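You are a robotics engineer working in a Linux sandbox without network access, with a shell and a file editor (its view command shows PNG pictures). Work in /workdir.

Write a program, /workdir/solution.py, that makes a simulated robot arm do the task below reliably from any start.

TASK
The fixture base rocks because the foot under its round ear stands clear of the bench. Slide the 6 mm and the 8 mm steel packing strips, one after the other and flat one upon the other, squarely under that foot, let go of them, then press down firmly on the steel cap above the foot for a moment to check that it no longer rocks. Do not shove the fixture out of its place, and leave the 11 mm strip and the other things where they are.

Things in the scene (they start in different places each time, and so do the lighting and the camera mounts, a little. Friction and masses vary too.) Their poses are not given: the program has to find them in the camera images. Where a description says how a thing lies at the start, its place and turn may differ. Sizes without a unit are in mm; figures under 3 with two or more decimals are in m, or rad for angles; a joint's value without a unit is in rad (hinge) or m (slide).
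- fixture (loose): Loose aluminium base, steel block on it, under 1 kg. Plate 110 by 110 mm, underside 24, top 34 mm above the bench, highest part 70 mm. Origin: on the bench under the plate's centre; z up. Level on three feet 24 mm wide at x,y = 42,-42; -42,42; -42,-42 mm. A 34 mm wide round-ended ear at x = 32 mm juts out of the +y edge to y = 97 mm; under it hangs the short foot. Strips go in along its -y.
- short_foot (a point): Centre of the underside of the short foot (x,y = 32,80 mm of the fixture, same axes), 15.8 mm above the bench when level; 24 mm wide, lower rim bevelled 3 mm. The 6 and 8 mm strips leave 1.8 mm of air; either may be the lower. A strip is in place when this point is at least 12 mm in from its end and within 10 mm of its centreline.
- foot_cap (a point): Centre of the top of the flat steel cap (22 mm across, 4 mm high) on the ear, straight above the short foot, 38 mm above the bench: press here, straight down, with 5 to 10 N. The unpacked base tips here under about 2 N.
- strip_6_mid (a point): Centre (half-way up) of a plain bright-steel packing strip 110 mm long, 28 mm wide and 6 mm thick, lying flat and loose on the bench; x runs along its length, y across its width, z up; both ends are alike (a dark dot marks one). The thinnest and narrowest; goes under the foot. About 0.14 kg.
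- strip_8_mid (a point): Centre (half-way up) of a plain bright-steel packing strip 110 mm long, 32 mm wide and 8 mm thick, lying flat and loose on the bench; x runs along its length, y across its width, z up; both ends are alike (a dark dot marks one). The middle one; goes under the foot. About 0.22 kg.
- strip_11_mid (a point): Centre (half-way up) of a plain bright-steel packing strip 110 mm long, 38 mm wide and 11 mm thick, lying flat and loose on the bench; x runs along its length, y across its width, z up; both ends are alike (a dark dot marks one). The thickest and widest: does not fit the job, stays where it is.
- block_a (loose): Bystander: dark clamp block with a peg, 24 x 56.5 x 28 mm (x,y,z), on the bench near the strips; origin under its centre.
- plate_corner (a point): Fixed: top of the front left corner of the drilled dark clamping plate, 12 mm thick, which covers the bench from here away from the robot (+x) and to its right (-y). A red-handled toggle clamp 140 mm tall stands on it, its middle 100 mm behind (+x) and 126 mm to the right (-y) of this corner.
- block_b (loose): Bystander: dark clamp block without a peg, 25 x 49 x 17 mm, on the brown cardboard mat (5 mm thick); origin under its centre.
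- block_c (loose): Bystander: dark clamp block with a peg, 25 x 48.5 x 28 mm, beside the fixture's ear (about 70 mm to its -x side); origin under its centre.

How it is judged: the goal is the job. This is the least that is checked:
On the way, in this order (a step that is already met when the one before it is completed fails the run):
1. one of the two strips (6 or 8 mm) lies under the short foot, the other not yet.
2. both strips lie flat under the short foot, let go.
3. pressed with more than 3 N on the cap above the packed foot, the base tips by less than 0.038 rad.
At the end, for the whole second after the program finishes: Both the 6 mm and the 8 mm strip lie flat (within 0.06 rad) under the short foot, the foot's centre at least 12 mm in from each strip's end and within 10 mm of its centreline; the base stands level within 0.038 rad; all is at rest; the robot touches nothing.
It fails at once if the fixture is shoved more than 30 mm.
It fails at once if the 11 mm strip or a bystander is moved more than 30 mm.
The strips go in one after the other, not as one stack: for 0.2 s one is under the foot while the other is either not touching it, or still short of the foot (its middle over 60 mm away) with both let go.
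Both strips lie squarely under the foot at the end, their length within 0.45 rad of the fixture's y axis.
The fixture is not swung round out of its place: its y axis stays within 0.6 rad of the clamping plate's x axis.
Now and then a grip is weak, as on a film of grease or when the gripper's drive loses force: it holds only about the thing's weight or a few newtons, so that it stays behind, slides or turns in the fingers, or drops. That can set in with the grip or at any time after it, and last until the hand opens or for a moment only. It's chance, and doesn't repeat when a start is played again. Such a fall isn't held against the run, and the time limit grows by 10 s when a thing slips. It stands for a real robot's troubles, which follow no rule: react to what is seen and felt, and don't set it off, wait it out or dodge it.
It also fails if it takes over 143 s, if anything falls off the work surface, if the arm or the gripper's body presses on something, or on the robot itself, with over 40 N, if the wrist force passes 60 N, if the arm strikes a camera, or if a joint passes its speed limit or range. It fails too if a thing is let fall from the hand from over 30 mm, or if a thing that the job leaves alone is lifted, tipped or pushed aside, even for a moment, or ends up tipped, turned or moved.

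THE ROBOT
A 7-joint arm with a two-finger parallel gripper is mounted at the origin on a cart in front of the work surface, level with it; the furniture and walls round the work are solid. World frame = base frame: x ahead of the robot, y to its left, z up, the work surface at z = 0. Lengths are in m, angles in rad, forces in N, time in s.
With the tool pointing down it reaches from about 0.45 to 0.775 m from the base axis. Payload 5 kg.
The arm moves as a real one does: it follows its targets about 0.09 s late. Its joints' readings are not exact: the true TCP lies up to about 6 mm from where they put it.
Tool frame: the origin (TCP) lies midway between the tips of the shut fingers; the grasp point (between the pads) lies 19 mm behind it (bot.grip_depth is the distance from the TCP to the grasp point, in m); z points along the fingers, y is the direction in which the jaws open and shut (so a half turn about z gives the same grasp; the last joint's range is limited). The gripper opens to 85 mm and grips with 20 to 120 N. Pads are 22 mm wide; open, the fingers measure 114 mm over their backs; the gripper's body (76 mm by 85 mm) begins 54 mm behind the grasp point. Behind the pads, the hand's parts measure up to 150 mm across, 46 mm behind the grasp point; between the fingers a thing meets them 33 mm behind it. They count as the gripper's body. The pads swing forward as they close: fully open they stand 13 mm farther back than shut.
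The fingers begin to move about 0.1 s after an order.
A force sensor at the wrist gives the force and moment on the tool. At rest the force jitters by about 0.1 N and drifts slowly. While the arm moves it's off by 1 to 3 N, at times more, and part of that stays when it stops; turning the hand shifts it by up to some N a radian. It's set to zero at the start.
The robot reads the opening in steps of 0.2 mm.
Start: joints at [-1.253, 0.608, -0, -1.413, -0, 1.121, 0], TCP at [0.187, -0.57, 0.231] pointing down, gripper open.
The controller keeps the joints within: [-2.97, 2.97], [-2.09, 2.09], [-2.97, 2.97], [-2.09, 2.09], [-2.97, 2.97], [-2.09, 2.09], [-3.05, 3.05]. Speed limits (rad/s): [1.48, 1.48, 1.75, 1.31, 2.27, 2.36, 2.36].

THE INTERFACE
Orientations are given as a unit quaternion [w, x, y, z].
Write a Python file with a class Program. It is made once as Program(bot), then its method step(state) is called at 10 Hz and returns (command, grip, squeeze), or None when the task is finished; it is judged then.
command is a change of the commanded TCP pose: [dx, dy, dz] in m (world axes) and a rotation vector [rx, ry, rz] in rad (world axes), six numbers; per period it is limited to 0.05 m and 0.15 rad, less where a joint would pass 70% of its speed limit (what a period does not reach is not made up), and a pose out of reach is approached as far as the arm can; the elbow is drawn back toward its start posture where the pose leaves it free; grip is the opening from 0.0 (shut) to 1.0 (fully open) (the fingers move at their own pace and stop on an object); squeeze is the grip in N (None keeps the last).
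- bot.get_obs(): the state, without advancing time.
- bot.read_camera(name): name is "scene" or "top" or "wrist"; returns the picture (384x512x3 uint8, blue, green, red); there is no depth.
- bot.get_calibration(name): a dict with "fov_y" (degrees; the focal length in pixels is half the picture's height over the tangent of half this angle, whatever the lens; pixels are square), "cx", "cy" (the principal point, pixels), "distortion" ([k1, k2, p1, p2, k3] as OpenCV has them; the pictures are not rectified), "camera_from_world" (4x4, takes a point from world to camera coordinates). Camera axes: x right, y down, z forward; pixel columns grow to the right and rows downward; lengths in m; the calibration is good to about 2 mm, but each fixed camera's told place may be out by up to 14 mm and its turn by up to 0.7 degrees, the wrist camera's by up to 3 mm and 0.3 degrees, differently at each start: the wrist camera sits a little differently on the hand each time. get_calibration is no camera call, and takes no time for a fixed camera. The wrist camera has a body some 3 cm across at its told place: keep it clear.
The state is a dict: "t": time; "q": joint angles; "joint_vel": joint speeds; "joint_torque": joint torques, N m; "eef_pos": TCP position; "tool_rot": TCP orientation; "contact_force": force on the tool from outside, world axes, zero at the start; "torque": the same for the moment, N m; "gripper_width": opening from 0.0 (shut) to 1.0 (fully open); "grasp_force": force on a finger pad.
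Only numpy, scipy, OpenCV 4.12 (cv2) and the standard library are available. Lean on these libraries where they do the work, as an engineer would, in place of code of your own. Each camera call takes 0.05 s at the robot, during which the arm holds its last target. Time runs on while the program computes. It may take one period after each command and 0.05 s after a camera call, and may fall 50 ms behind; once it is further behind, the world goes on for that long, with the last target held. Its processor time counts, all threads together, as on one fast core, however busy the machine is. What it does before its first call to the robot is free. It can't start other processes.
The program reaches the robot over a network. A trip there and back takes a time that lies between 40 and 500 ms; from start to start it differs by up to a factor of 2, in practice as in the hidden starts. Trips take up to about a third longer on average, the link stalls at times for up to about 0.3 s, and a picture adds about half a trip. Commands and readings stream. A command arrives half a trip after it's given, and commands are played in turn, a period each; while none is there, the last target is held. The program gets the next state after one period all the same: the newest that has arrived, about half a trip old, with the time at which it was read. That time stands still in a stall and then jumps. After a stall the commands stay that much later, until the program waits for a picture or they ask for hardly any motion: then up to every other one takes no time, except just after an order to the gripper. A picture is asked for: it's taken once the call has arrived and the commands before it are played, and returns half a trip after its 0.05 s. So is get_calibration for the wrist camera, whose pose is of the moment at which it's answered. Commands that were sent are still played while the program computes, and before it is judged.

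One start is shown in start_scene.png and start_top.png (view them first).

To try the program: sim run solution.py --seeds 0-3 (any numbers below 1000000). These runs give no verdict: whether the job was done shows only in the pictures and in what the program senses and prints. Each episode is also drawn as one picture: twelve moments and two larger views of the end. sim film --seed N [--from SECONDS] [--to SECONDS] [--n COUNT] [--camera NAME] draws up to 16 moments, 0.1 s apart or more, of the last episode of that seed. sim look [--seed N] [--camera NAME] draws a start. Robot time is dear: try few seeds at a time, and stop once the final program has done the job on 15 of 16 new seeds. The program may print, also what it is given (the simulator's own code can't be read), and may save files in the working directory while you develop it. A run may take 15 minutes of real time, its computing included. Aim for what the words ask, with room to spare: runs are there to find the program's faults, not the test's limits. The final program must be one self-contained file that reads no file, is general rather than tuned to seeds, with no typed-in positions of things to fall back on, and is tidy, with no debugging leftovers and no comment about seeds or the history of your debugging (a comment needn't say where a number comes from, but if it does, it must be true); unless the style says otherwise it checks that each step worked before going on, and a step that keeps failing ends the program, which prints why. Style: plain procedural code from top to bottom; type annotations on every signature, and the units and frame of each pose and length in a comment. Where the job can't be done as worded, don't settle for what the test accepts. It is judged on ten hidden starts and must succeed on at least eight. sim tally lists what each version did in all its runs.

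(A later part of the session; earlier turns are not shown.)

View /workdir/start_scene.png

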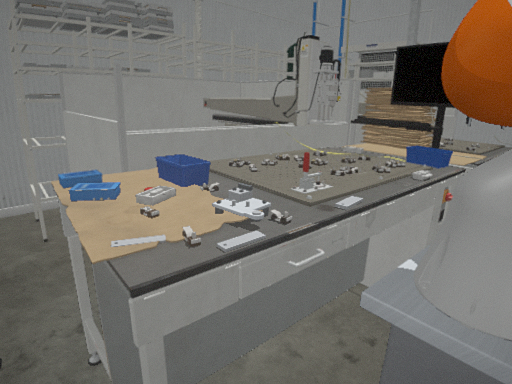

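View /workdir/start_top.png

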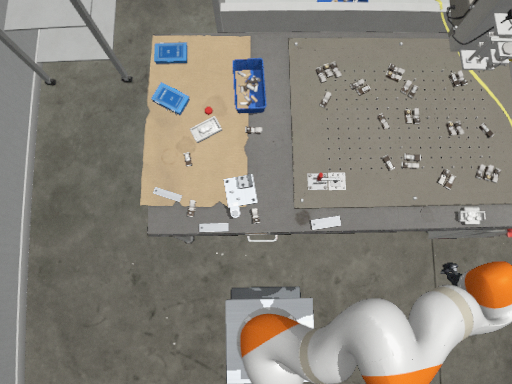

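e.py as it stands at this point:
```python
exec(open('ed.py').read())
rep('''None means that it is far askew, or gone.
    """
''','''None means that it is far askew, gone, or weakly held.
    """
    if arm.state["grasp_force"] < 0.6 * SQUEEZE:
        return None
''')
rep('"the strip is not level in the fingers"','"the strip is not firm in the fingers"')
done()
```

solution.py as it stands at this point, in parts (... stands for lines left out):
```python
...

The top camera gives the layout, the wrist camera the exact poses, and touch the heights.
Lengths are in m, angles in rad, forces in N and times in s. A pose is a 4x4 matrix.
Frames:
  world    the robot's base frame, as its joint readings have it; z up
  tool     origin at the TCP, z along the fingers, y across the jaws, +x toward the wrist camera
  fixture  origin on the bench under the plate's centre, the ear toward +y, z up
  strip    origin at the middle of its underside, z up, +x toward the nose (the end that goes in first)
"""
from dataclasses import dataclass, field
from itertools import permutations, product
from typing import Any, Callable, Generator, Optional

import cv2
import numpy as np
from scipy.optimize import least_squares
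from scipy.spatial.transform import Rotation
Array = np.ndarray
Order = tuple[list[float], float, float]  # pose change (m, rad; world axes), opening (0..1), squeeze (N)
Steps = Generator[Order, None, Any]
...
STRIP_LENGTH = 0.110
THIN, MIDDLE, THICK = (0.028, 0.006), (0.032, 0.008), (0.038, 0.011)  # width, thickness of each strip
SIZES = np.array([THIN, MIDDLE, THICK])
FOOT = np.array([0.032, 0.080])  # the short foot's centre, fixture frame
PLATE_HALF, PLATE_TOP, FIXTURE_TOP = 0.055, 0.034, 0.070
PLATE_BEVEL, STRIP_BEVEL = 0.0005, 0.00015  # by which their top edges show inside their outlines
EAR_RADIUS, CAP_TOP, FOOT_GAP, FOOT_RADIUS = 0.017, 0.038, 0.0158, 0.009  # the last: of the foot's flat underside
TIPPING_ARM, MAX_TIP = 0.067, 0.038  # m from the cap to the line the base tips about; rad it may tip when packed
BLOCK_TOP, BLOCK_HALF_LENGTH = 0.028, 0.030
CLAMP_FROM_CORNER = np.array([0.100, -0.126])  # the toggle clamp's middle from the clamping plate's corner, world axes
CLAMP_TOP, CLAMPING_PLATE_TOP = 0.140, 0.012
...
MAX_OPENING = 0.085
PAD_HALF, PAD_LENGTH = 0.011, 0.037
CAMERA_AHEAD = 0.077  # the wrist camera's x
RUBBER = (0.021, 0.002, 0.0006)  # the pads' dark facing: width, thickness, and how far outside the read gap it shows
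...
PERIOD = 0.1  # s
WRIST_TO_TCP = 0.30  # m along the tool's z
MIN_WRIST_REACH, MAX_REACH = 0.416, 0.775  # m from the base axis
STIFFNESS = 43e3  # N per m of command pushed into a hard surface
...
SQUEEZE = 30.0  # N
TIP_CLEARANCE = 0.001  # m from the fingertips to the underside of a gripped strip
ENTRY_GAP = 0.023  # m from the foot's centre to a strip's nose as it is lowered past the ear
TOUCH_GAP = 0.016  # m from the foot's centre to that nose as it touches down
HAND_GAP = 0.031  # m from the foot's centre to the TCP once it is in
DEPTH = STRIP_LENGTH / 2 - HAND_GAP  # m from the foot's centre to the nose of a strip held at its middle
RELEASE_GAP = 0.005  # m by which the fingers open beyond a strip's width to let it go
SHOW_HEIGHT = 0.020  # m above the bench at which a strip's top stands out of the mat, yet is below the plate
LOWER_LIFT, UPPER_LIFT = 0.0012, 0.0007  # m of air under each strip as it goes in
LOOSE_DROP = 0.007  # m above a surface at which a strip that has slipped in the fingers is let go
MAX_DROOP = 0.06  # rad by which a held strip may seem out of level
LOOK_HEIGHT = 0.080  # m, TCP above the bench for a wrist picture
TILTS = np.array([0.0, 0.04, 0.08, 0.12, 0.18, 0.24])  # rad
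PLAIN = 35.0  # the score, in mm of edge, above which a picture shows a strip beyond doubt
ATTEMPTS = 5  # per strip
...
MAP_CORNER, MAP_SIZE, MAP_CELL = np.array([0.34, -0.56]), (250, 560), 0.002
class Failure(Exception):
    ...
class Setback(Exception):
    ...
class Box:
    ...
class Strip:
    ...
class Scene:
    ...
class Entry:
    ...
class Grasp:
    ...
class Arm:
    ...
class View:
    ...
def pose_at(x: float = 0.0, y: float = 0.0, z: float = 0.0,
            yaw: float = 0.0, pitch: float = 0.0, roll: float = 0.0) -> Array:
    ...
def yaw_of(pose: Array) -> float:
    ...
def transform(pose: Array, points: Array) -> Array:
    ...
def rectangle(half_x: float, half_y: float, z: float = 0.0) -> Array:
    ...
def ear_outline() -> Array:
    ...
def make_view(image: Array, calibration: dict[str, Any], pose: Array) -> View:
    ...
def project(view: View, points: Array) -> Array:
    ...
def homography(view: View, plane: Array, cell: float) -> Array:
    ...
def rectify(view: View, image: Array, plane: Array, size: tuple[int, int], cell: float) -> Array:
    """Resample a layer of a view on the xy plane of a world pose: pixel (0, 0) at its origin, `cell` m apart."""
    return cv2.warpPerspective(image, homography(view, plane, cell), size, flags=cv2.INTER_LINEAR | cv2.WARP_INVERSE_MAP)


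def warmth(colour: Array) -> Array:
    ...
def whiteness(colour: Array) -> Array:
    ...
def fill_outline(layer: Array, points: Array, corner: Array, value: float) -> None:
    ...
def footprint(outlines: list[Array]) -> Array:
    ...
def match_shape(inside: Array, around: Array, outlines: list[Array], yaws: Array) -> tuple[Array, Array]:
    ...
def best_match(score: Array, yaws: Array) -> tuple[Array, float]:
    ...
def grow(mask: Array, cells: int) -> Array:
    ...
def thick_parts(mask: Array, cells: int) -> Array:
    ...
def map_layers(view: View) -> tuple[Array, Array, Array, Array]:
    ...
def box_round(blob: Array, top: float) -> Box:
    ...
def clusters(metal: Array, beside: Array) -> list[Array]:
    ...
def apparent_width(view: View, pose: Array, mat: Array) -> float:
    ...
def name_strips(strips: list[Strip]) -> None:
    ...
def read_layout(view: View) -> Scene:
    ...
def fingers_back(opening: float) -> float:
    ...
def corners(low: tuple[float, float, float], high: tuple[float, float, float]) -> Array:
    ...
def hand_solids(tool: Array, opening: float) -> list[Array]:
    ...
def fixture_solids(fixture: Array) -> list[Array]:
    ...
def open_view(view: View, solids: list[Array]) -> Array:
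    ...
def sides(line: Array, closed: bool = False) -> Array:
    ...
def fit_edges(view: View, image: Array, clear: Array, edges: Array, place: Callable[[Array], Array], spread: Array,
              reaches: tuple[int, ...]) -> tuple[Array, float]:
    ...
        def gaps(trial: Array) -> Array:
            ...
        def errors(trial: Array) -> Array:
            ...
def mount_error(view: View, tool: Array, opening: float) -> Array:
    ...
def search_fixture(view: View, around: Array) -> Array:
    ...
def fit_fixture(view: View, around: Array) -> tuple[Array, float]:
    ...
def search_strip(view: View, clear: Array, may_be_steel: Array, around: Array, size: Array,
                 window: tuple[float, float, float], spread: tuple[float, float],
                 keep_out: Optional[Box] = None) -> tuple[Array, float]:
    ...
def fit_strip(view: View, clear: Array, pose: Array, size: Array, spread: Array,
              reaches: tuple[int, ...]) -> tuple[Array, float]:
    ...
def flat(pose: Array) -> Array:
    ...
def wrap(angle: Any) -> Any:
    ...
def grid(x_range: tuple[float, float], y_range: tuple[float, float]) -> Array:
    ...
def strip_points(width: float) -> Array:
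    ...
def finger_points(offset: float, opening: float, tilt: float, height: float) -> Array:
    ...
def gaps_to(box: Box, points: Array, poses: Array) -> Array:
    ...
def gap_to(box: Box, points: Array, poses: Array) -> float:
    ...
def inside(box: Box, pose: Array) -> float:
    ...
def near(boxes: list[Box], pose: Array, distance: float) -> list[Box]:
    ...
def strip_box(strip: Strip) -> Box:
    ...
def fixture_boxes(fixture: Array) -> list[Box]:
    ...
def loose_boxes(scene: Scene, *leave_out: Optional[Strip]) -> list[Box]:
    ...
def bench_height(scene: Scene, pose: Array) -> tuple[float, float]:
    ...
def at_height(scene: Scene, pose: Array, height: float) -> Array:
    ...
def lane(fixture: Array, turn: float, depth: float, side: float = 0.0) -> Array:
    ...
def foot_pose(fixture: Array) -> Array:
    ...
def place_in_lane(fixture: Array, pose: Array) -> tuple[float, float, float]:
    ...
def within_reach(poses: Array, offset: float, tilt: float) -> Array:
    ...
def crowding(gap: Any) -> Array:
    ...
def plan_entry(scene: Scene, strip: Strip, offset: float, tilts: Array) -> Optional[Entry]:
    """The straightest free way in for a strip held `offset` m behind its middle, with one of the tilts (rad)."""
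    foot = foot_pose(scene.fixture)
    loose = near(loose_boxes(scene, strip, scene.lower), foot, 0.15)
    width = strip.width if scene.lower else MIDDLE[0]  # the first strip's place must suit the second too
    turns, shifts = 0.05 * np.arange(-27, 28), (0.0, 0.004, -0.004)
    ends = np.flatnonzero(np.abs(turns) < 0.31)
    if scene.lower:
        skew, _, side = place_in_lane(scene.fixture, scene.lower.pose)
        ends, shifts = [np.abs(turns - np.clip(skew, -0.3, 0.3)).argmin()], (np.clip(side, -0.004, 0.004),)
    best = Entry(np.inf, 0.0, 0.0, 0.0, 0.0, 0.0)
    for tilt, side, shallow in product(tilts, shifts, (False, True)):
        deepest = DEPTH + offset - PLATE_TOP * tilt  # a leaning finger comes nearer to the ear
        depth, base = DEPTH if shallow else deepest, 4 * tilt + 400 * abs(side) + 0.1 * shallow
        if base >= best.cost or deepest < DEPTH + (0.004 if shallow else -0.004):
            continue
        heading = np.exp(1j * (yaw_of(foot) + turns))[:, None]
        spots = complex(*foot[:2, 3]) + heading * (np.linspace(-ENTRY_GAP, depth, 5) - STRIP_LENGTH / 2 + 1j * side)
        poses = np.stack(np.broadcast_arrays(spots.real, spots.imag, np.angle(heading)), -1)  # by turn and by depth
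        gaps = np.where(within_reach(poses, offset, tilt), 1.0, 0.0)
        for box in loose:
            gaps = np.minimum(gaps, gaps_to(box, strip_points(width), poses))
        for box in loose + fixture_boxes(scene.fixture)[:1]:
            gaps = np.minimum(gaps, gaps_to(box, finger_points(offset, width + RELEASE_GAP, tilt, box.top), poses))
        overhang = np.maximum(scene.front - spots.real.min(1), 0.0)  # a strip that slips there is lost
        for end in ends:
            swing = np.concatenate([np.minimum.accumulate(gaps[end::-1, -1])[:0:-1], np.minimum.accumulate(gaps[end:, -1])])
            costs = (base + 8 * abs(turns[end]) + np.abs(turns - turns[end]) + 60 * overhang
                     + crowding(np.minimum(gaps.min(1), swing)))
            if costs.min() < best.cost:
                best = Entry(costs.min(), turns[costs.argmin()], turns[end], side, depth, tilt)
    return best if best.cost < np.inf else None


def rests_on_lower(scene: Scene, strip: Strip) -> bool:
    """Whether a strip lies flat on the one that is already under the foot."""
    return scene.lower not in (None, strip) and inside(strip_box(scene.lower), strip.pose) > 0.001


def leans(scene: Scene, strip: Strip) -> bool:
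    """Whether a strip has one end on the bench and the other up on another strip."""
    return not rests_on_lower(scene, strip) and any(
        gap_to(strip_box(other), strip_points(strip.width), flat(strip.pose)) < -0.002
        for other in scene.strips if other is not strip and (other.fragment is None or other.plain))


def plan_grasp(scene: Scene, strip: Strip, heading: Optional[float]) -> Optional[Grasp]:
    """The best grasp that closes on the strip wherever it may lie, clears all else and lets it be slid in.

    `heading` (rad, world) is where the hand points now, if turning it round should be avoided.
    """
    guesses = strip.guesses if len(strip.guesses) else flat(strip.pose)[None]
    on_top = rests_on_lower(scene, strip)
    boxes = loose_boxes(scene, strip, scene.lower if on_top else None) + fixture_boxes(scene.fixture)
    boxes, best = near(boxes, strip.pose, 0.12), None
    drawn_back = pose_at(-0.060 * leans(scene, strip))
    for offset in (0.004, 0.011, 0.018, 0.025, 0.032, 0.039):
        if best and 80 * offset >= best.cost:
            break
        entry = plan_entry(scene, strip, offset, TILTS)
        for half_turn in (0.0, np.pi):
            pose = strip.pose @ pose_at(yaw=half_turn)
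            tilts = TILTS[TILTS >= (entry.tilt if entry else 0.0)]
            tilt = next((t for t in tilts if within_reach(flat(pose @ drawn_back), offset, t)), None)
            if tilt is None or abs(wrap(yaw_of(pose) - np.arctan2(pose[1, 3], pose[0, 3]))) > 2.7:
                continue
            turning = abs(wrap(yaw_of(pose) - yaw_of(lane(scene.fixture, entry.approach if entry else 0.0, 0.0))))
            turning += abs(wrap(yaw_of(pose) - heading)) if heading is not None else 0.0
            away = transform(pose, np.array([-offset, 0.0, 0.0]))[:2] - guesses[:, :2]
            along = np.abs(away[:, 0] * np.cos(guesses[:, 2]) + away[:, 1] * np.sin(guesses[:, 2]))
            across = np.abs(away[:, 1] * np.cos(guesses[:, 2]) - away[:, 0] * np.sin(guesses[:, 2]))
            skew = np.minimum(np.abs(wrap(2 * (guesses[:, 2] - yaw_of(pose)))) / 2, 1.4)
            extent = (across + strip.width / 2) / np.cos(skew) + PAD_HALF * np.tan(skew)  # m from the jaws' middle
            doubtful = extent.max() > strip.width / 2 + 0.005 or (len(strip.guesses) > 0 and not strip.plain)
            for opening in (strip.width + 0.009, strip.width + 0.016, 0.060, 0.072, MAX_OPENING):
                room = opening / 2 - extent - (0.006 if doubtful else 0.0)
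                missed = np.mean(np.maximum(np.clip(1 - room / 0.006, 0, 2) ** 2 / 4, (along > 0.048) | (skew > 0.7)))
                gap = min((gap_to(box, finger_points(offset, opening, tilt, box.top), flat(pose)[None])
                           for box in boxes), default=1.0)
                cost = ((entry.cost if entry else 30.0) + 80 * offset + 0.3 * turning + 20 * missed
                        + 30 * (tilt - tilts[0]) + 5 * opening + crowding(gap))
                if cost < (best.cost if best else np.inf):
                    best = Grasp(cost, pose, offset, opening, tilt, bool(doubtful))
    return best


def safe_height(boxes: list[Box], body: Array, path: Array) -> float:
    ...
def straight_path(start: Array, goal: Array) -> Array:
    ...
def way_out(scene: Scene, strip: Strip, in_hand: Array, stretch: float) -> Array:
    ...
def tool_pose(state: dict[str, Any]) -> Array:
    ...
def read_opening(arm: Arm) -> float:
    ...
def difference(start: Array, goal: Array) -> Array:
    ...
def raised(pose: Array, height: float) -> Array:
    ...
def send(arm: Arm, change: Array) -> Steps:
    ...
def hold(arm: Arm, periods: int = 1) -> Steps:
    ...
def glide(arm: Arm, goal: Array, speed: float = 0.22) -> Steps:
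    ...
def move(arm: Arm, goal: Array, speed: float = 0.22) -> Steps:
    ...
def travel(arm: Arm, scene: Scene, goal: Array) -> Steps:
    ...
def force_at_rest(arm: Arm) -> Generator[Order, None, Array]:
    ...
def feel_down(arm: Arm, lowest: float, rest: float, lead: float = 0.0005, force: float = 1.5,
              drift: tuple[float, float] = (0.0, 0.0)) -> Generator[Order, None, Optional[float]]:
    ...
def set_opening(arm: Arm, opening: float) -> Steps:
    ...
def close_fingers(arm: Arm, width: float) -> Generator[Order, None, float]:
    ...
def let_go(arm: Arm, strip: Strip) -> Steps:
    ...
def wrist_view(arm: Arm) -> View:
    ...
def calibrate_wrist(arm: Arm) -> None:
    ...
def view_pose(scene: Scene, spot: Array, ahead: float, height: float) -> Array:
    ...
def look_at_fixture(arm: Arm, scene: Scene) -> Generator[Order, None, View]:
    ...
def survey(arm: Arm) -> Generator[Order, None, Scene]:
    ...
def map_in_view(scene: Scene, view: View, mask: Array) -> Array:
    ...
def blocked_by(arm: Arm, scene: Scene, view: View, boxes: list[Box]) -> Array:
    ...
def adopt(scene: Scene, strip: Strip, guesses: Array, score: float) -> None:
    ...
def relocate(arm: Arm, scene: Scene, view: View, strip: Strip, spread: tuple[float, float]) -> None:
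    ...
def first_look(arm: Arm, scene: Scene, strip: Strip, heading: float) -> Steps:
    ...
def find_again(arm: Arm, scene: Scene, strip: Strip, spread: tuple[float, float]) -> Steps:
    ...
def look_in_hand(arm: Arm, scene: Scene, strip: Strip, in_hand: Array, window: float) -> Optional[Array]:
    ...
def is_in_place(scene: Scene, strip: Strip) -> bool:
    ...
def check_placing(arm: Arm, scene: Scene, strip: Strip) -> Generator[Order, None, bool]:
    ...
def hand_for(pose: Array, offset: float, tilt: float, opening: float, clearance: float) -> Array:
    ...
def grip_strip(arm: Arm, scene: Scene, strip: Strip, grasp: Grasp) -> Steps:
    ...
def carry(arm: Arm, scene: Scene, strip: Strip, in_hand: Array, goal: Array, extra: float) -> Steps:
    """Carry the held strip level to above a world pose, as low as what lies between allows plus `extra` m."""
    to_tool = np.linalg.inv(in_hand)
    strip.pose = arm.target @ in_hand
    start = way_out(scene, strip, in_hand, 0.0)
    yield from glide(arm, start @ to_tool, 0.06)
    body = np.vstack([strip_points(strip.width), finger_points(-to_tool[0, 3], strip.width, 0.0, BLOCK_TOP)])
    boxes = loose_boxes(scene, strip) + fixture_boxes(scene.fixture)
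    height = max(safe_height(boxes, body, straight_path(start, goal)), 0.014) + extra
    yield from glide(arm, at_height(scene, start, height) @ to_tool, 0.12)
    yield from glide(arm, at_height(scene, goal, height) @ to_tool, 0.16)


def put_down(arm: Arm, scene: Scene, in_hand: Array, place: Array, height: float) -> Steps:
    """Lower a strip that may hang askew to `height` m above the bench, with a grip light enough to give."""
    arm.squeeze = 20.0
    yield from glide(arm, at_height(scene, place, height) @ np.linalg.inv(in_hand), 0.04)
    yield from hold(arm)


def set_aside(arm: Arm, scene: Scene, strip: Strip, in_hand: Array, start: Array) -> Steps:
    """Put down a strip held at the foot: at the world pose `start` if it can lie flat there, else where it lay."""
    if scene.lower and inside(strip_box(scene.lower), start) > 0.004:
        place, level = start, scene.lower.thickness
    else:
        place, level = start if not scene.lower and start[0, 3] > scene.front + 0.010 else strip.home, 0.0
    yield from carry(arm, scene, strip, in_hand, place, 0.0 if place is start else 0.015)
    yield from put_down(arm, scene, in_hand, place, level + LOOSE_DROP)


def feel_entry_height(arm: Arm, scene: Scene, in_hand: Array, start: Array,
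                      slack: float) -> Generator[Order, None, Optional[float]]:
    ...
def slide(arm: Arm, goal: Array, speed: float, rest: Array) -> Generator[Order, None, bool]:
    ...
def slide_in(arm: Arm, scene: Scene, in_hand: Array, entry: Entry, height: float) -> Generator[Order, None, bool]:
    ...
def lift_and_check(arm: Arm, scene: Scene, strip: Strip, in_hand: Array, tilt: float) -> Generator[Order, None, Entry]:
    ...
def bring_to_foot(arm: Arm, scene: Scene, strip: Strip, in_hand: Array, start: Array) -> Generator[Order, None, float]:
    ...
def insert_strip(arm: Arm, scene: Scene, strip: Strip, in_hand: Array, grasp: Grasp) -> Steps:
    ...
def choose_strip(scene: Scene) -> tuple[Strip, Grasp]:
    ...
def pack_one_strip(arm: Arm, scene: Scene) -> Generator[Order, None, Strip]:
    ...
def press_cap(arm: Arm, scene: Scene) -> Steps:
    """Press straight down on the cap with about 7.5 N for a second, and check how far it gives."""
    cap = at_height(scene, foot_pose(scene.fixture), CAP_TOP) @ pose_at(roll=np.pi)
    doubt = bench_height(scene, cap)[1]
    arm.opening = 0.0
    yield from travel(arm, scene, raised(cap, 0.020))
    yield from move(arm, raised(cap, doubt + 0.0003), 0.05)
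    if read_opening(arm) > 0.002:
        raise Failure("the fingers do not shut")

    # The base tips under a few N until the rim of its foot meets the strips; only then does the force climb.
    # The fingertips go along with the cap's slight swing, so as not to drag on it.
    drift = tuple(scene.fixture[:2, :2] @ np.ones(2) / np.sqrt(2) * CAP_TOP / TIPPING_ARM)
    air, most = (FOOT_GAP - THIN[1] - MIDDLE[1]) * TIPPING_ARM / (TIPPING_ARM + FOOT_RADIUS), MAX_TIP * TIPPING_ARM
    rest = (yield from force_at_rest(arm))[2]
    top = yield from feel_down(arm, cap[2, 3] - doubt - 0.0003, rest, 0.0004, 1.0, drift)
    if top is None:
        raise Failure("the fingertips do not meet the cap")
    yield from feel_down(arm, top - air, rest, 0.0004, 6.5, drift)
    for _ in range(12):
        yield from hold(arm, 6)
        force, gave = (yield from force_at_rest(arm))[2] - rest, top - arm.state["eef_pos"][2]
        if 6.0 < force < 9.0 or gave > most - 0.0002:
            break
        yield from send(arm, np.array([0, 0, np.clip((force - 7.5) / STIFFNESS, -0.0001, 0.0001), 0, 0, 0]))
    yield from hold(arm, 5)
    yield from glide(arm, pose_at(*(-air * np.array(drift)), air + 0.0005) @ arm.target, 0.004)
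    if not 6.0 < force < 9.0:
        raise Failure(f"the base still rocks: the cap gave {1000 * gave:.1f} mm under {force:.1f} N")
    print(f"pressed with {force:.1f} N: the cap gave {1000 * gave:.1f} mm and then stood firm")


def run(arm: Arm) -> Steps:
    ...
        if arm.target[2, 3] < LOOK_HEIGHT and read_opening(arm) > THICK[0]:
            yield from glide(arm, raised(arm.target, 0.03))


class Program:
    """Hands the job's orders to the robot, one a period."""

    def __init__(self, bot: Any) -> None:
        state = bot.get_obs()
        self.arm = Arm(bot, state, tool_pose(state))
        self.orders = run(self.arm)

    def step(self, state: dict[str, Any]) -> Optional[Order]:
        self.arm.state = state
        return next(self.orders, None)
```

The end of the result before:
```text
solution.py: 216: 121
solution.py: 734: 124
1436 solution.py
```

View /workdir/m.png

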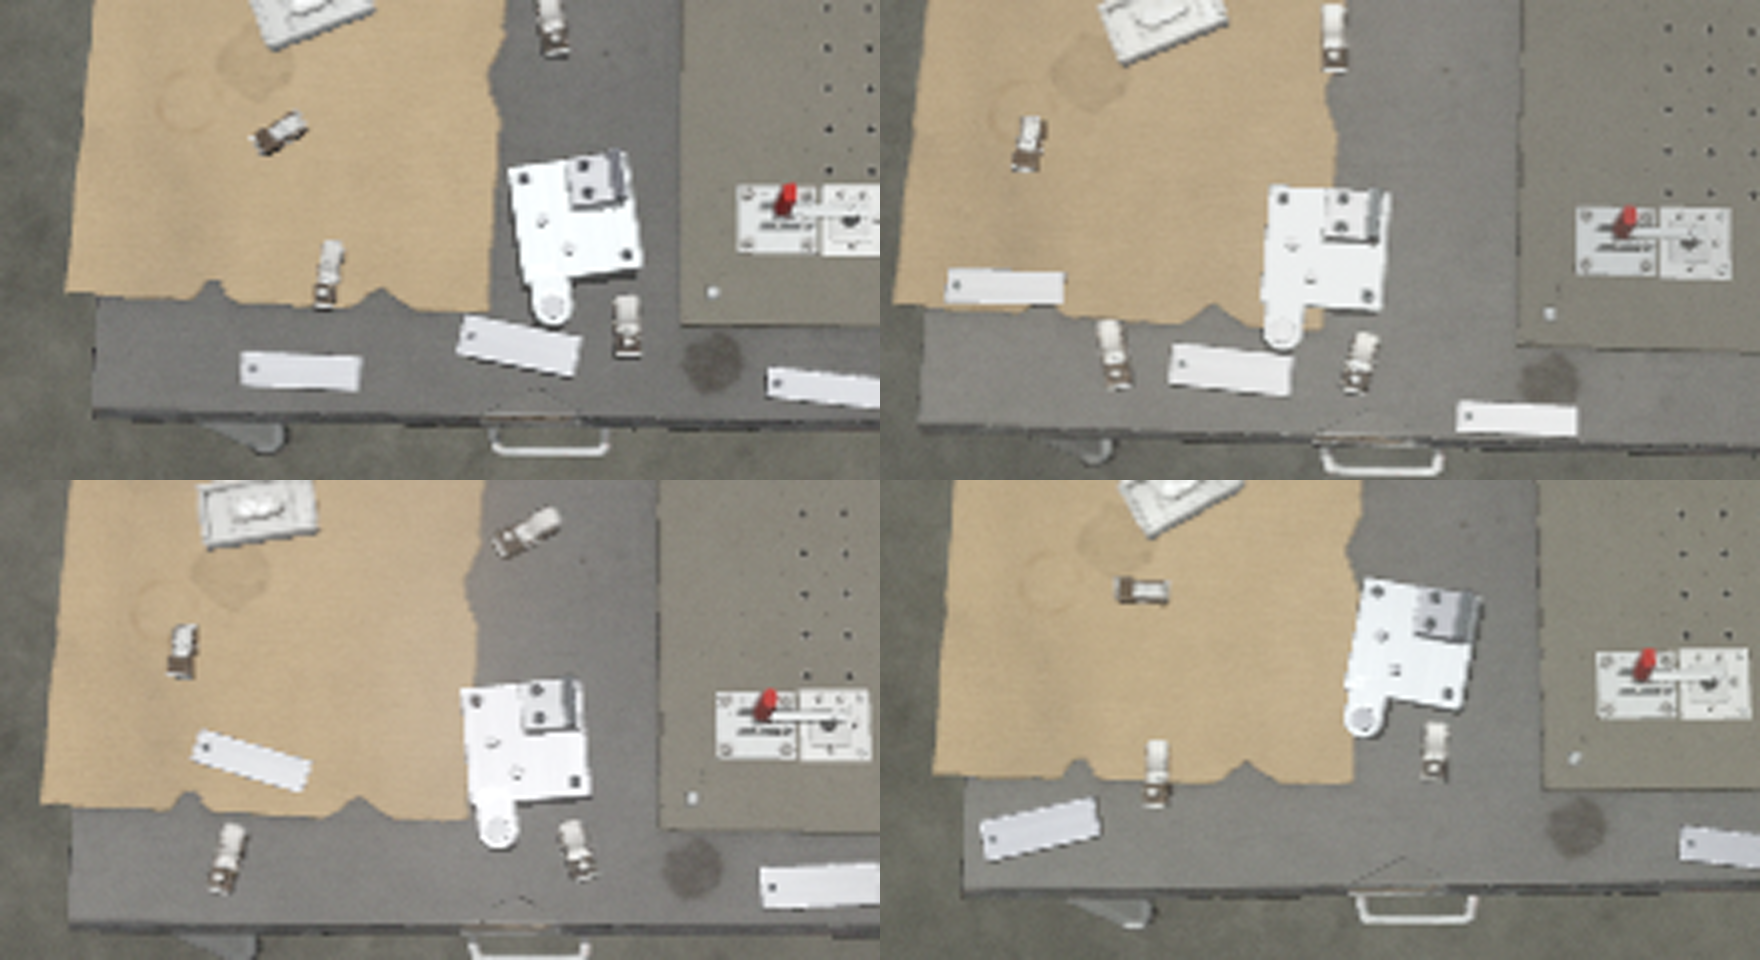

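```bash
cd /workdir && cat > e.py <<'EOF'
exec(open('ed.py').read())
cut('def leans(','def plan_grasp(','''def leans(scene: Scene, strip: Strip) -> bool:
    """Whether a strip that was carried off has come down with one end on the bench and one on another strip."""
    if strip.home is None or np.linalg.norm((strip.pose - strip.home)[:2, 3]) < 0.02 or rests_on_lower(scene, strip):
        return False
    return any(gap_to(strip_box(other), strip_points(strip.width), flat(strip.pose)) < -0.002
               for other in scene.strips if other is not strip)


''')
rep('''    return cv2.warpPerspective(image, homography(view, plane, cell), size, flags=cv2.INTER_LINEAR | cv2.WARP_INVERSE_MAP)''',
'''    flags = cv2.INTER_LINEAR | cv2.WARP_INVERSE_MAP
    return cv2.warpPerspective(image, homography(view, plane, cell), size, flags=flags)''')
rep('''            swing = np.concatenate([np.minimum.accumulate(gaps[end::-1, -1])[:0:-1], np.minimum.accumulate(gaps[end:, -1])])''',
'''            swing = np.concatenate([np.minimum.accumulate(gaps[end::-1, -1])[:0:-1],
                                    np.minimum.accumulate(gaps[end:, -1])])''')
rep('with about 7.5 N for a second','with 6 to 9 N for a second')
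rep('''Optional[Order]:
        self.arm.state = state''','''Optional[Order]:
        """The next order for the newest state, or None when the program has ended."""
        self.arm.state = state''')
rep('''    def __init__(self, bot: Any) -> None:
''','''    def __init__(self, bot: Any) -> None:
        """Start from the tool's present world pose."""
''')
rep('''    if scene.lower and inside(strip_box(scene.lower), start) > 0.004:
        place, level = start, scene.lower.thickness
    else:
        place, level = start if not scene.lower and start[0, 3] > scene.front + 0.010 else strip.home, 0.0
    yield from carry(arm, scene, strip, in_hand, place, 0.0 if place is start else 0.015)
    yield from put_down(arm, scene, in_hand, place, level + LOOSE_DROP)
''','''    if scene.lower and inside(strip_box(scene.lower), start) > 0.004:
        place, level, extra = start, scene.lower.thickness, 0.0
    elif not scene.lower and start[0, 3] > scene.front + 0.010:
        place, level, extra = start, 0.0, 0.0
    else:
        place, level, extra = strip.home, 0.0, 0.015
    yield from carry(arm, scene, strip, in_hand, place, extra)
    yield from put_down(arm, scene, in_hand, place, level + LOOSE_DROP)
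''')
rep('"""Lower a strip that may hang askew to `height` m above the bench, with a grip light enough to give."""','"""Lower a strip that may hang askew to `height` m above the bench at a world pose, easing the grip."""')
rep('''Steps:
    """Carry the held strip level to above a world pose, as low as what lies between allows plus `extra` m."""''','''Steps:
    """Carry the held strip level to above a world pose, as low as what lies between allows plus `extra` m."""''')
rep('''  strip    origin at the middle of its underside, z up, +x toward the nose (the end that goes in first)
''','''  strip    origin at the middle of its underside, z up, +x toward the nose (the end that goes in first)
`in_hand` is always the held strip's frame in the tool frame. A flat pose is a row of world x, y (m) and yaw (rad).
The steps that move the robot are generators: each `yield` is one period's order.
''')
done()
EOF
python3 e.py; python3 - <<'EOF'
import ast,re
src=open('/workdir/solution.py').read(); t=ast.parse(src)
for n in t.body:
    names=[]
    if isinstance(n,(ast.FunctionDef,ast.ClassDef)): names=[n.name]
    elif isinstance(n,ast.Assign): names=[x.id for tg in n.targets for x in ast.walk(tg) if isinstance(x,ast.Name)]
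    elif isinstance(n,(ast.Import,ast.ImportFrom)): names=[a.asname or a.name for a in n.names]
    for m in names:
        if len(re.findall(r'\b'+m+r'\b',src))<2: print('unused',m)
for f in ast.walk(t):
    if isinstance(f,ast.FunctionDef):
        if f.returns is None or any(a.annotation is None and a.arg!='self' for a in f.args.args): print('annot',f.name)
        if not ast.get_docstring(f): print('doc',f.name)
        loads={x.id for x in ast.walk(f) if isinstance(x,ast.Name) and isinstance(x.ctx,ast.Load)}
        for v in {x.id for x in ast.walk(f) if isinstance(x,ast.Name) and isinstance(x.ctx,ast.Store)}|{a.arg for a in f.args.args}:
            if v not in loads and v!='_': print('unused local',f.name,v)
print([i+1 for i,l in enumerate(src.split('\n')) if len(l)>120])
EOF
sed -n 1045,1075p solution.py; sim run solution.py --seeds 200-203
```

```text
unused Program
[]

def adopt(scene: Scene, strip: Strip, guesses: Array, score: float) -> None:
    """Take the mean of a search's guesses (world x, y in m, yaw in rad) as the pose of a strip at rest."""
    x, y, yaw = guesses.mean(0)
    strip.pose, strip.guesses, strip.plain = pose_at(x, y, yaw=yaw), guesses, score > PLAIN
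    strip.pose = at_height(scene, strip.pose, scene.lower.thickness if rests_on_lower(scene, strip) else 0.0)


def relocate(arm: Arm, scene: Scene, view: View, strip: Strip, spread: tuple[float, float]) -> None:
    """Update the pose of a strip that was let go, expected within `spread` (m, rad); if hidden, it stays as thought."""
    adopt(scene, strip, flat(strip.pose)[None], 0.0)
    size, off_mat_edge = np.array([strip.width, strip.thickness]), 1 - map_in_view(scene, view, scene.mat_edge)
    others = [box for box in near(loose_boxes(scene, strip), strip.pose, 0.25) if box.half[0] < STRIP_LENGTH]
    covers_lower = rests_on_lower(scene, strip) and strip.width > scene.lower.width
    clear = off_mat_edge * blocked_by(arm, scene, view, [box for box in others
                                                         if not (covers_lower and box.pose is scene.lower.pose)])
    window = (0.055, min(0.015 + 4 * spread[0], 0.055), min(0.3 + 3 * spread[1], 0.8))
    guesses, score = search_strip(view, clear, np.ones_like(clear), strip.pose, size, window, spread)
    if score < PLAIN and spread[0] > 0.01:  # it may have bounced or slid away
        clear = off_mat_edge * blocked_by(arm, scene, view, others)
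        far = search_strip(view, clear, np.ones_like(clear), strip.pose, size, (0.090, 0.120, 0.9), (0.1, 0.5))
        guesses, score = far if far[1] > 1.5 * PLAIN else (guesses, score)
    if score < -25:
        raise Failure("the strip is not where it left the hand")
    adopt(scene, strip, guesses, score)


def first_look(arm: Arm, scene: Scene, strip: Strip, heading: float) -> Steps:
    """Measure an untouched strip's pose and width from close above, the hand heading about so (rad, world)."""
    around, window, spread = strip.pose, (0.014, 0.014, 0.15), (0.02, 0.3)
    if strip.fragment is not None:  # it may lie in any way that covers the fragment, probably much as the others do
seed 200: ran (92.55 s, 0.76 s of it while the program computed)
  peaks (forces smoothed over 0.04 s; joint_speed as a share of its limit): {'wrist_N': 14.41, 'joint_speed': 0.66}
  printed:
    pressed with 6.6 N: the cap gave 1.7 mm and then stood firm
    done: both strips lie under the foot
seed 201: ran (75.48 s, 0.7 s of it while the program computed)
  peaks (forces smoothed over 0.04 s; joint_speed as a share of its limit): {'wrist_N': 20.32, 'joint_speed': 0.46}
  printed:
    pressed with 6.2 N: the cap gave 1.5 mm and then stood firm
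    done: both strips lie under the foot
seed 202: ran (75.75 s, 0.82 s of it while the program computed)
  peaks (forces smoothed over 0.04 s; joint_speed as a share of its limit): {'wrist_N': 20.55, 'joint_speed': 0.64}
  printed:
    pressed with 6.2 N: the cap gave 1.7 mm and then stood firm
    done: both strips lie under the foot
seed 203: ran (111.4 s, 2.31 s of it while the program computed)
  peaks (forces smoothed over 0.04 s; joint_speed as a share of its limit): {'wrist_N': 17.38, 'joint_speed': 0.69}
  printed:
    22 s: the fingers closed to 28 mm with 6 N
    pressed with 6.5 N: the cap gave 1.7 mm and then stood firm
    done: both strips lie under the foot
seed 200 drawn, picture: /workdir/pics/film_38_200.png
seed 201 drawn, picture: /workdir/pics/film_38_201.png
seed 202 drawn, picture: /workdir/pics/film_38_202.png
seed 203 drawn, picture: /workdir/pics/film_38_203.png
4 run
```

```bash
cd /workdir && cat > ends.py <<'EOF'
import sys,glob,cv2,numpy as np,os
o=[]
for s in sys.argv[1:]:
    f=max(glob.glob(f'pics/film_*_{s}.png'),key=os.path.getmtime); a=cv2.imread(f)
    w=a[675:,:600].copy(); cv2.putText(w,s,(5,45),0,1,(0,0,255),2); o.append(w)
while len(o)%2: o.append(o[0]*0)
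n=4 if len(o)%4==0 and len(o)>4 else 2
cv2.imwrite('m.png',np.vstack([np.hstack(o[i:i+n]) for i in range(0,len(o),n)]))
EOF
python3 ends.py 200 201 202 203
```

View /workdir/m.png

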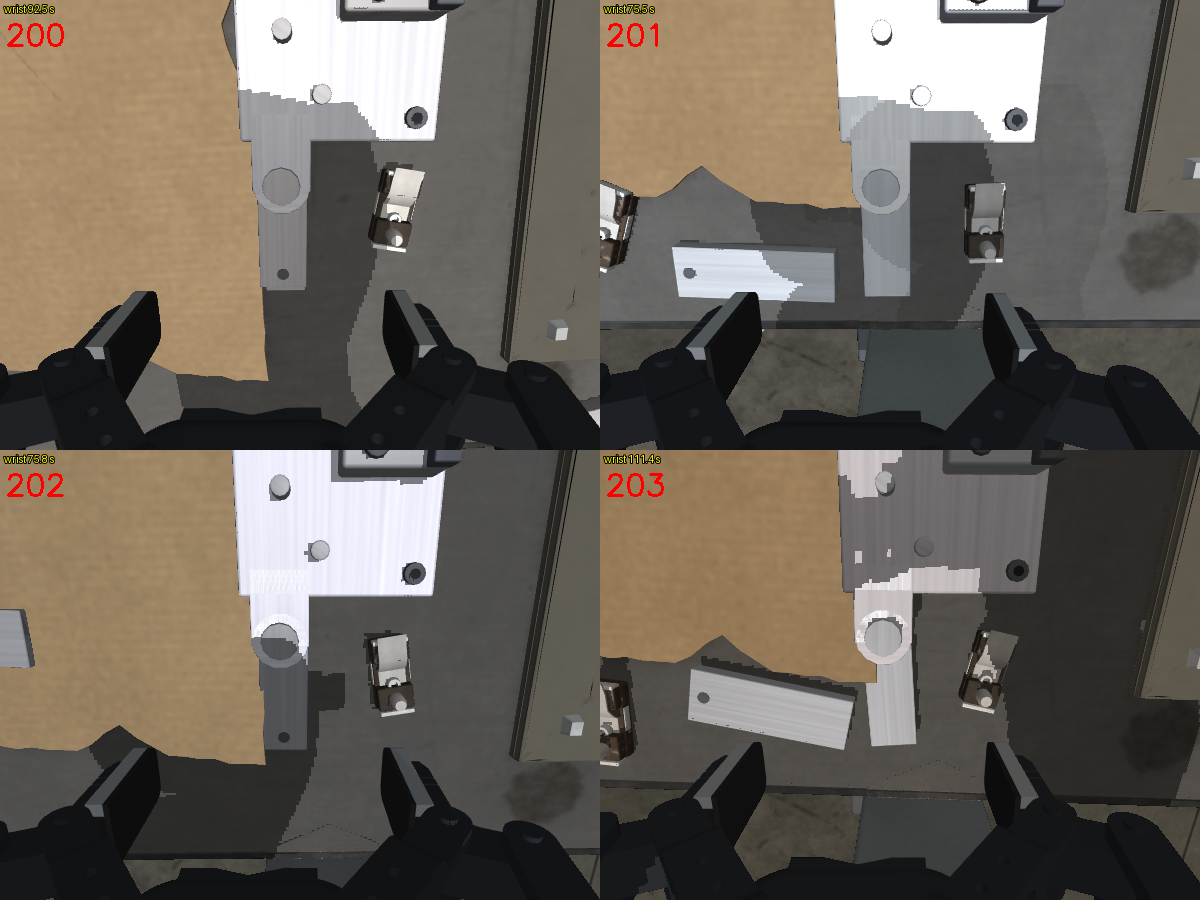

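```bash
cd /workdir && sim run solution.py --seeds 204-207 | grep -v drawn; python3 ends.py 204 205 206 207
```

View /workdir/m.png

```text
seed 204: ran (89.18 s, 1.05 s of it while the program computed)
  peaks (forces smoothed over 0.04 s; joint_speed as a share of its limit): {'wrist_N': 18.53, 'joint_speed': 0.7}
  printed:
    pressed with 6.5 N: the cap gave 1.7 mm and then stood firm
    done: both strips lie under the foot
seed 205: ran (12.57 s, 1.68 s of it while the program computed)
  peaks (forces smoothed over 0.04 s; joint_speed as a share of its limit): {'wrist_N': 5.06, 'joint_speed': 0.46}
  printed:
    stopped: other things leave no way to slide the strip under the foot
seed 206: ran (81.19 s, 0.91 s of it while the program computed)
  peaks (forces smoothed over 0.04 s; joint_speed as a share of its limit): {'wrist_N': 21.58, 'joint_speed': 0.7}
  printed:
    pressed with 6.5 N: the cap gave 1.7 mm and then stood firm
    done: both strips lie under the foot
seed 207: ran (103.65 s, 0.82 s of it while the program computed)
  peaks (forces smoothed over 0.04 s; joint_speed as a share of its limit): {'wrist_N': 19.02, 'joint_speed': 0.7}
  printed:
    56 s: the strip is not firm in the fingers
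    pressed with 6.3 N: the cap gave 1.7 mm and then stood firm
    done: both strips lie under the foot
4 run
```

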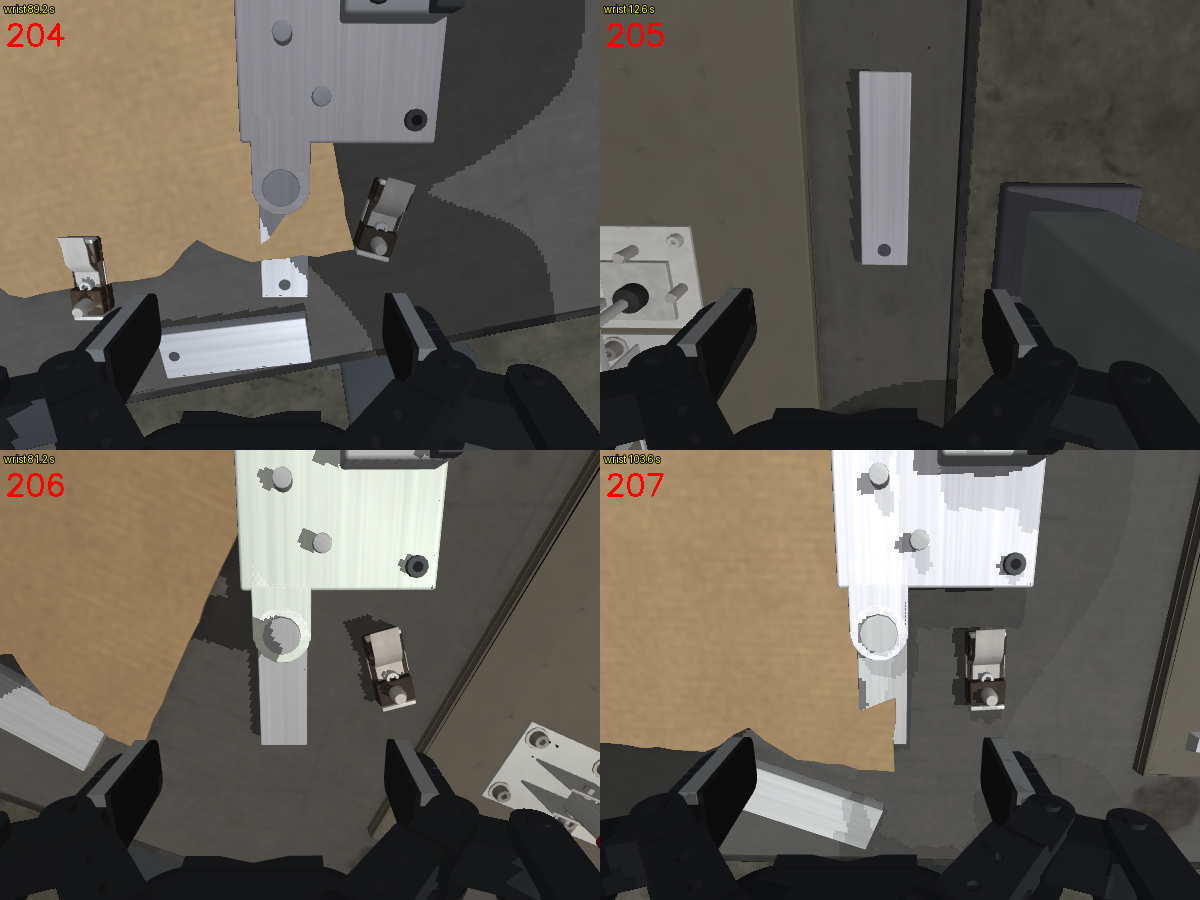

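```bash
cd /workdir && sim look --seed 205 --camera top; ls -t pics | head -3; cat t2.py
```

```bash
cd /workdir && sim film --seed 205 --from 5 --to 7 --n 2 --camera wrist
```

```text
picture: /workdir/pics/look_130.png
look_130.png
film_42_207.png
film_42_206.png
import sys,time,pickle,glob,importlib
import numpy as np,cv2
P=importlib.import_module(sys.argv[1])
c=pickle.load(open(sorted(glob.glob('d/e_*'))[0],'rb'))[0][2]
o=[]
for i in range(120):
  v=P.make_view(cv2.imread(f'tops/{i}.png'),c,np.linalg.inv(c['camera_from_world']))
  a=np.clip(P.rectify(v,v.colour,P.pose_at(*P.MAP_CORNER,.008),P.MAP_SIZE,P.MAP_CELL),0,255).astype(np.uint8)
  def dr(p,pts,col): cv2.polylines(a,[np.round((P.transform(p,pts)[:,:2]-P.MAP_CORNER)/P.MAP_CELL*16).astype(np.int32)],True,col,1,cv2.LINE_AA,4)
  t=time.process_time(); print(i,end=' ')
  try:
    f,S,B,m=P.read_layout(v)
    dr(f,P.rectangle(.055,.055),(0,160,0));dr(f,P.ear_outline(),(0,160,0))
    for s,col in zip(sorted(S,key=lambda s:s.width),[(255,0,0),(255,0,255),(0,0,255)]): dr(s.pose,P.rectangle(.055,s.width/2),col)
    for b in B: dr(b.pose,P.rectangle(*b.half),(0,255,255))
    print('%.2f'%(time.process_time()-t))
  except P.Failure as e: print(e)
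  a=np.ascontiguousarray(a.transpose(1,0,2)[::-1,::-1][60:,20:500]); cv2.putText(a,str(i),(5,20),0,.7,(0,0,255),2); o.append(a)
for k in range(3): cv2.imwrite(f'm{k}.png',np.vstack([np.hstack(o[i:i+4]) for i in range(40*k,40*k+40,4)]))
```

```text
picture: /workdir/pics/part_0_205.png
```

```bash
cd /workdir && cp pics/look_130.png top205.png && cat > t11.py <<'EOF'
import sys,pickle,glob
from solution import *
import solution as P
np.set_printoptions(precision=3,suppress=True)
c=pickle.load(open(sorted(glob.glob('d/e_*'))[0],'rb'))[0][2]
im=cv2.imread(sys.argv[1]); print(im.shape); im=cv2.resize(im,(512,384),interpolation=cv2.INTER_AREA)
v=make_view(im,c,np.linalg.inv(c['camera_from_world']))
sc=read_layout(v); K=4
a=cv2.resize(np.clip(rectify(v,v.colour,pose_at(*MAP_CORNER,.008),MAP_SIZE,MAP_CELL),0,255).astype(np.uint8),None,fx=K,fy=K,interpolation=cv2.INTER_CUBIC)
def dr(p,pts,col): cv2.polylines(a,[np.round(((transform(p,pts)[:,:2]-MAP_CORNER)/MAP_CELL+.5)*K*16).astype(np.int32)],True,col,1,cv2.LINE_AA,4)
dr(sc.fixture,rectangle(.055,.055),(0,160,0));dr(sc.fixture,ear_outline(),(0,160,0))
for s,col in zip(sorted(sc.strips,key=lambda s:s.width),[(255,0,0),(255,0,255),(0,0,255)]): dr(s.pose,rectangle(.055,s.width/2),col); print(flat(s.pose),s.width,s.likeness, flat(np.linalg.inv(foot_pose(sc.fixture))@s.pose))
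for b in sc.things: dr(b.pose,rectangle(*b.half),(0,255,255))
cv2.imwrite('m.png',np.ascontiguousarray(a.transpose(1,0,2)[::-1,::-1][300:,200:1900]))
EOF
python3 t11.py top205.png
```

View /workdir/m.png

View /workdir/pics/part_0_205.png

```text
(384, 512, 3)
[ 0.414 -0.326  1.571] 0.028 [-2. -2. -8.] [ 0.013 -0.401  1.811]
[0.494 0.286 1.691] 0.032 [-5. -1. -5.] [-0.055  0.213  1.931]
[0.452 0.108 1.271] 0.038 [-11.  -7.  -1.] [-0.054  0.03   1.511]
```

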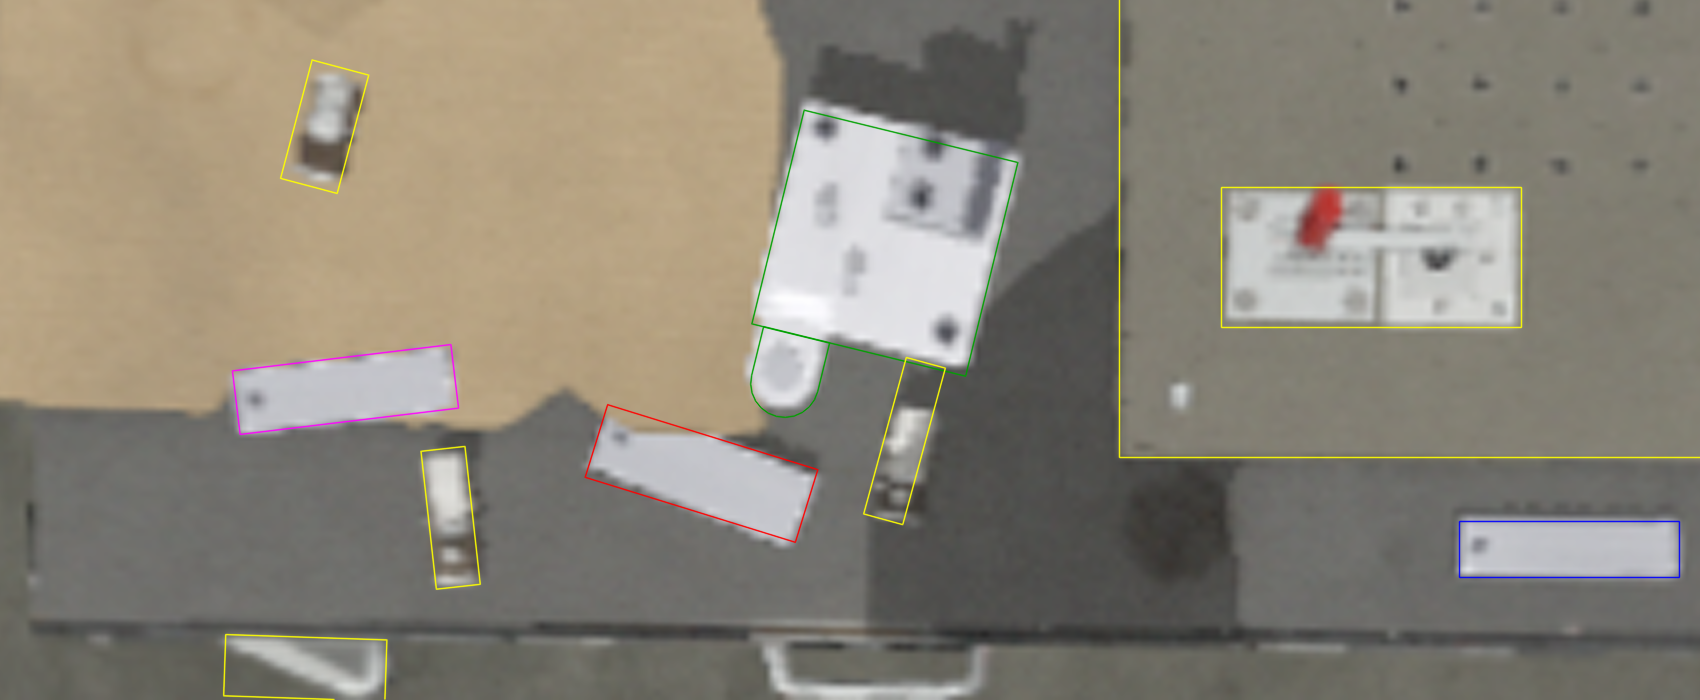

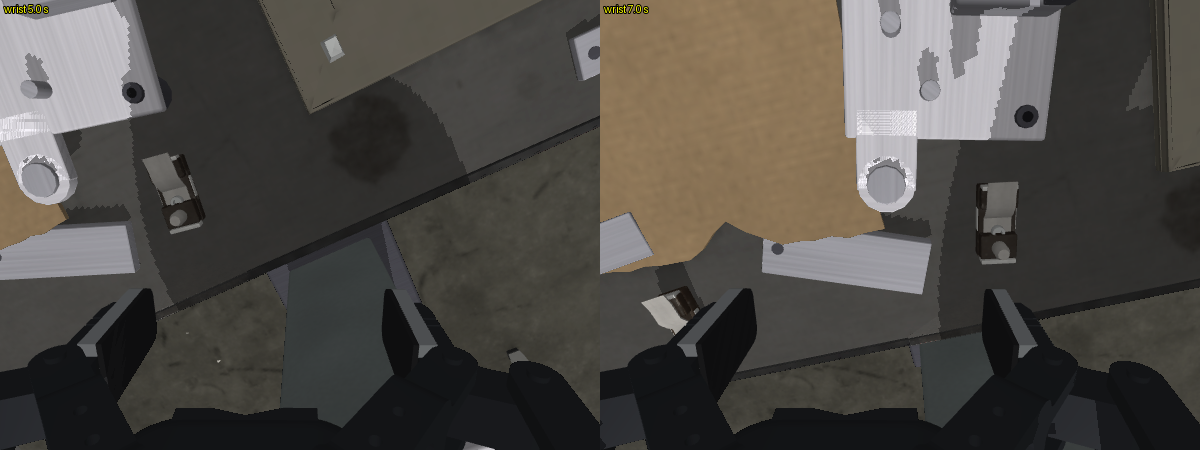

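```bash
cd /workdir && sim run solution.py --seeds 208-211 | grep -v drawn; python3 ends.py 208 209 210 211
```

View /workdir/m.png

```text
seed 208: ran (79.55 s, 0.87 s of it while the program computed)
  peaks (forces smoothed over 0.04 s; joint_speed as a share of its limit): {'wrist_N': 24.38, 'joint_speed': 0.42}
  printed:
    pressed with 6.5 N: the cap gave 1.6 mm and then stood firm
    done: both strips lie under the foot
seed 209: ran (92.79 s, 0.92 s of it while the program computed)
  peaks (forces smoothed over 0.04 s; joint_speed as a share of its limit): {'wrist_N': 17.07, 'joint_speed': 0.61}
  printed:
    pressed with 6.6 N: the cap gave 1.7 mm and then stood firm
    done: both strips lie under the foot
seed 210: ran (90.99 s, 1.5 s of it while the program computed)
  peaks (forces smoothed over 0.04 s; joint_speed as a share of its limit): {'wrist_N': 16.91, 'joint_speed': 0.69}
  printed:
    pressed with 6.4 N: the cap gave 1.7 mm and then stood firm
    done: both strips lie under the foot
seed 211: ran (17.14 s, 1.93 s of it while the program computed)
  peaks (forces smoothed over 0.04 s; joint_speed as a share of its limit): {'wrist_N': 4.44, 'joint_speed': 0.7}
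  printed:
    stopped: other things leave no way to slide the strip under the foot
4 run
```

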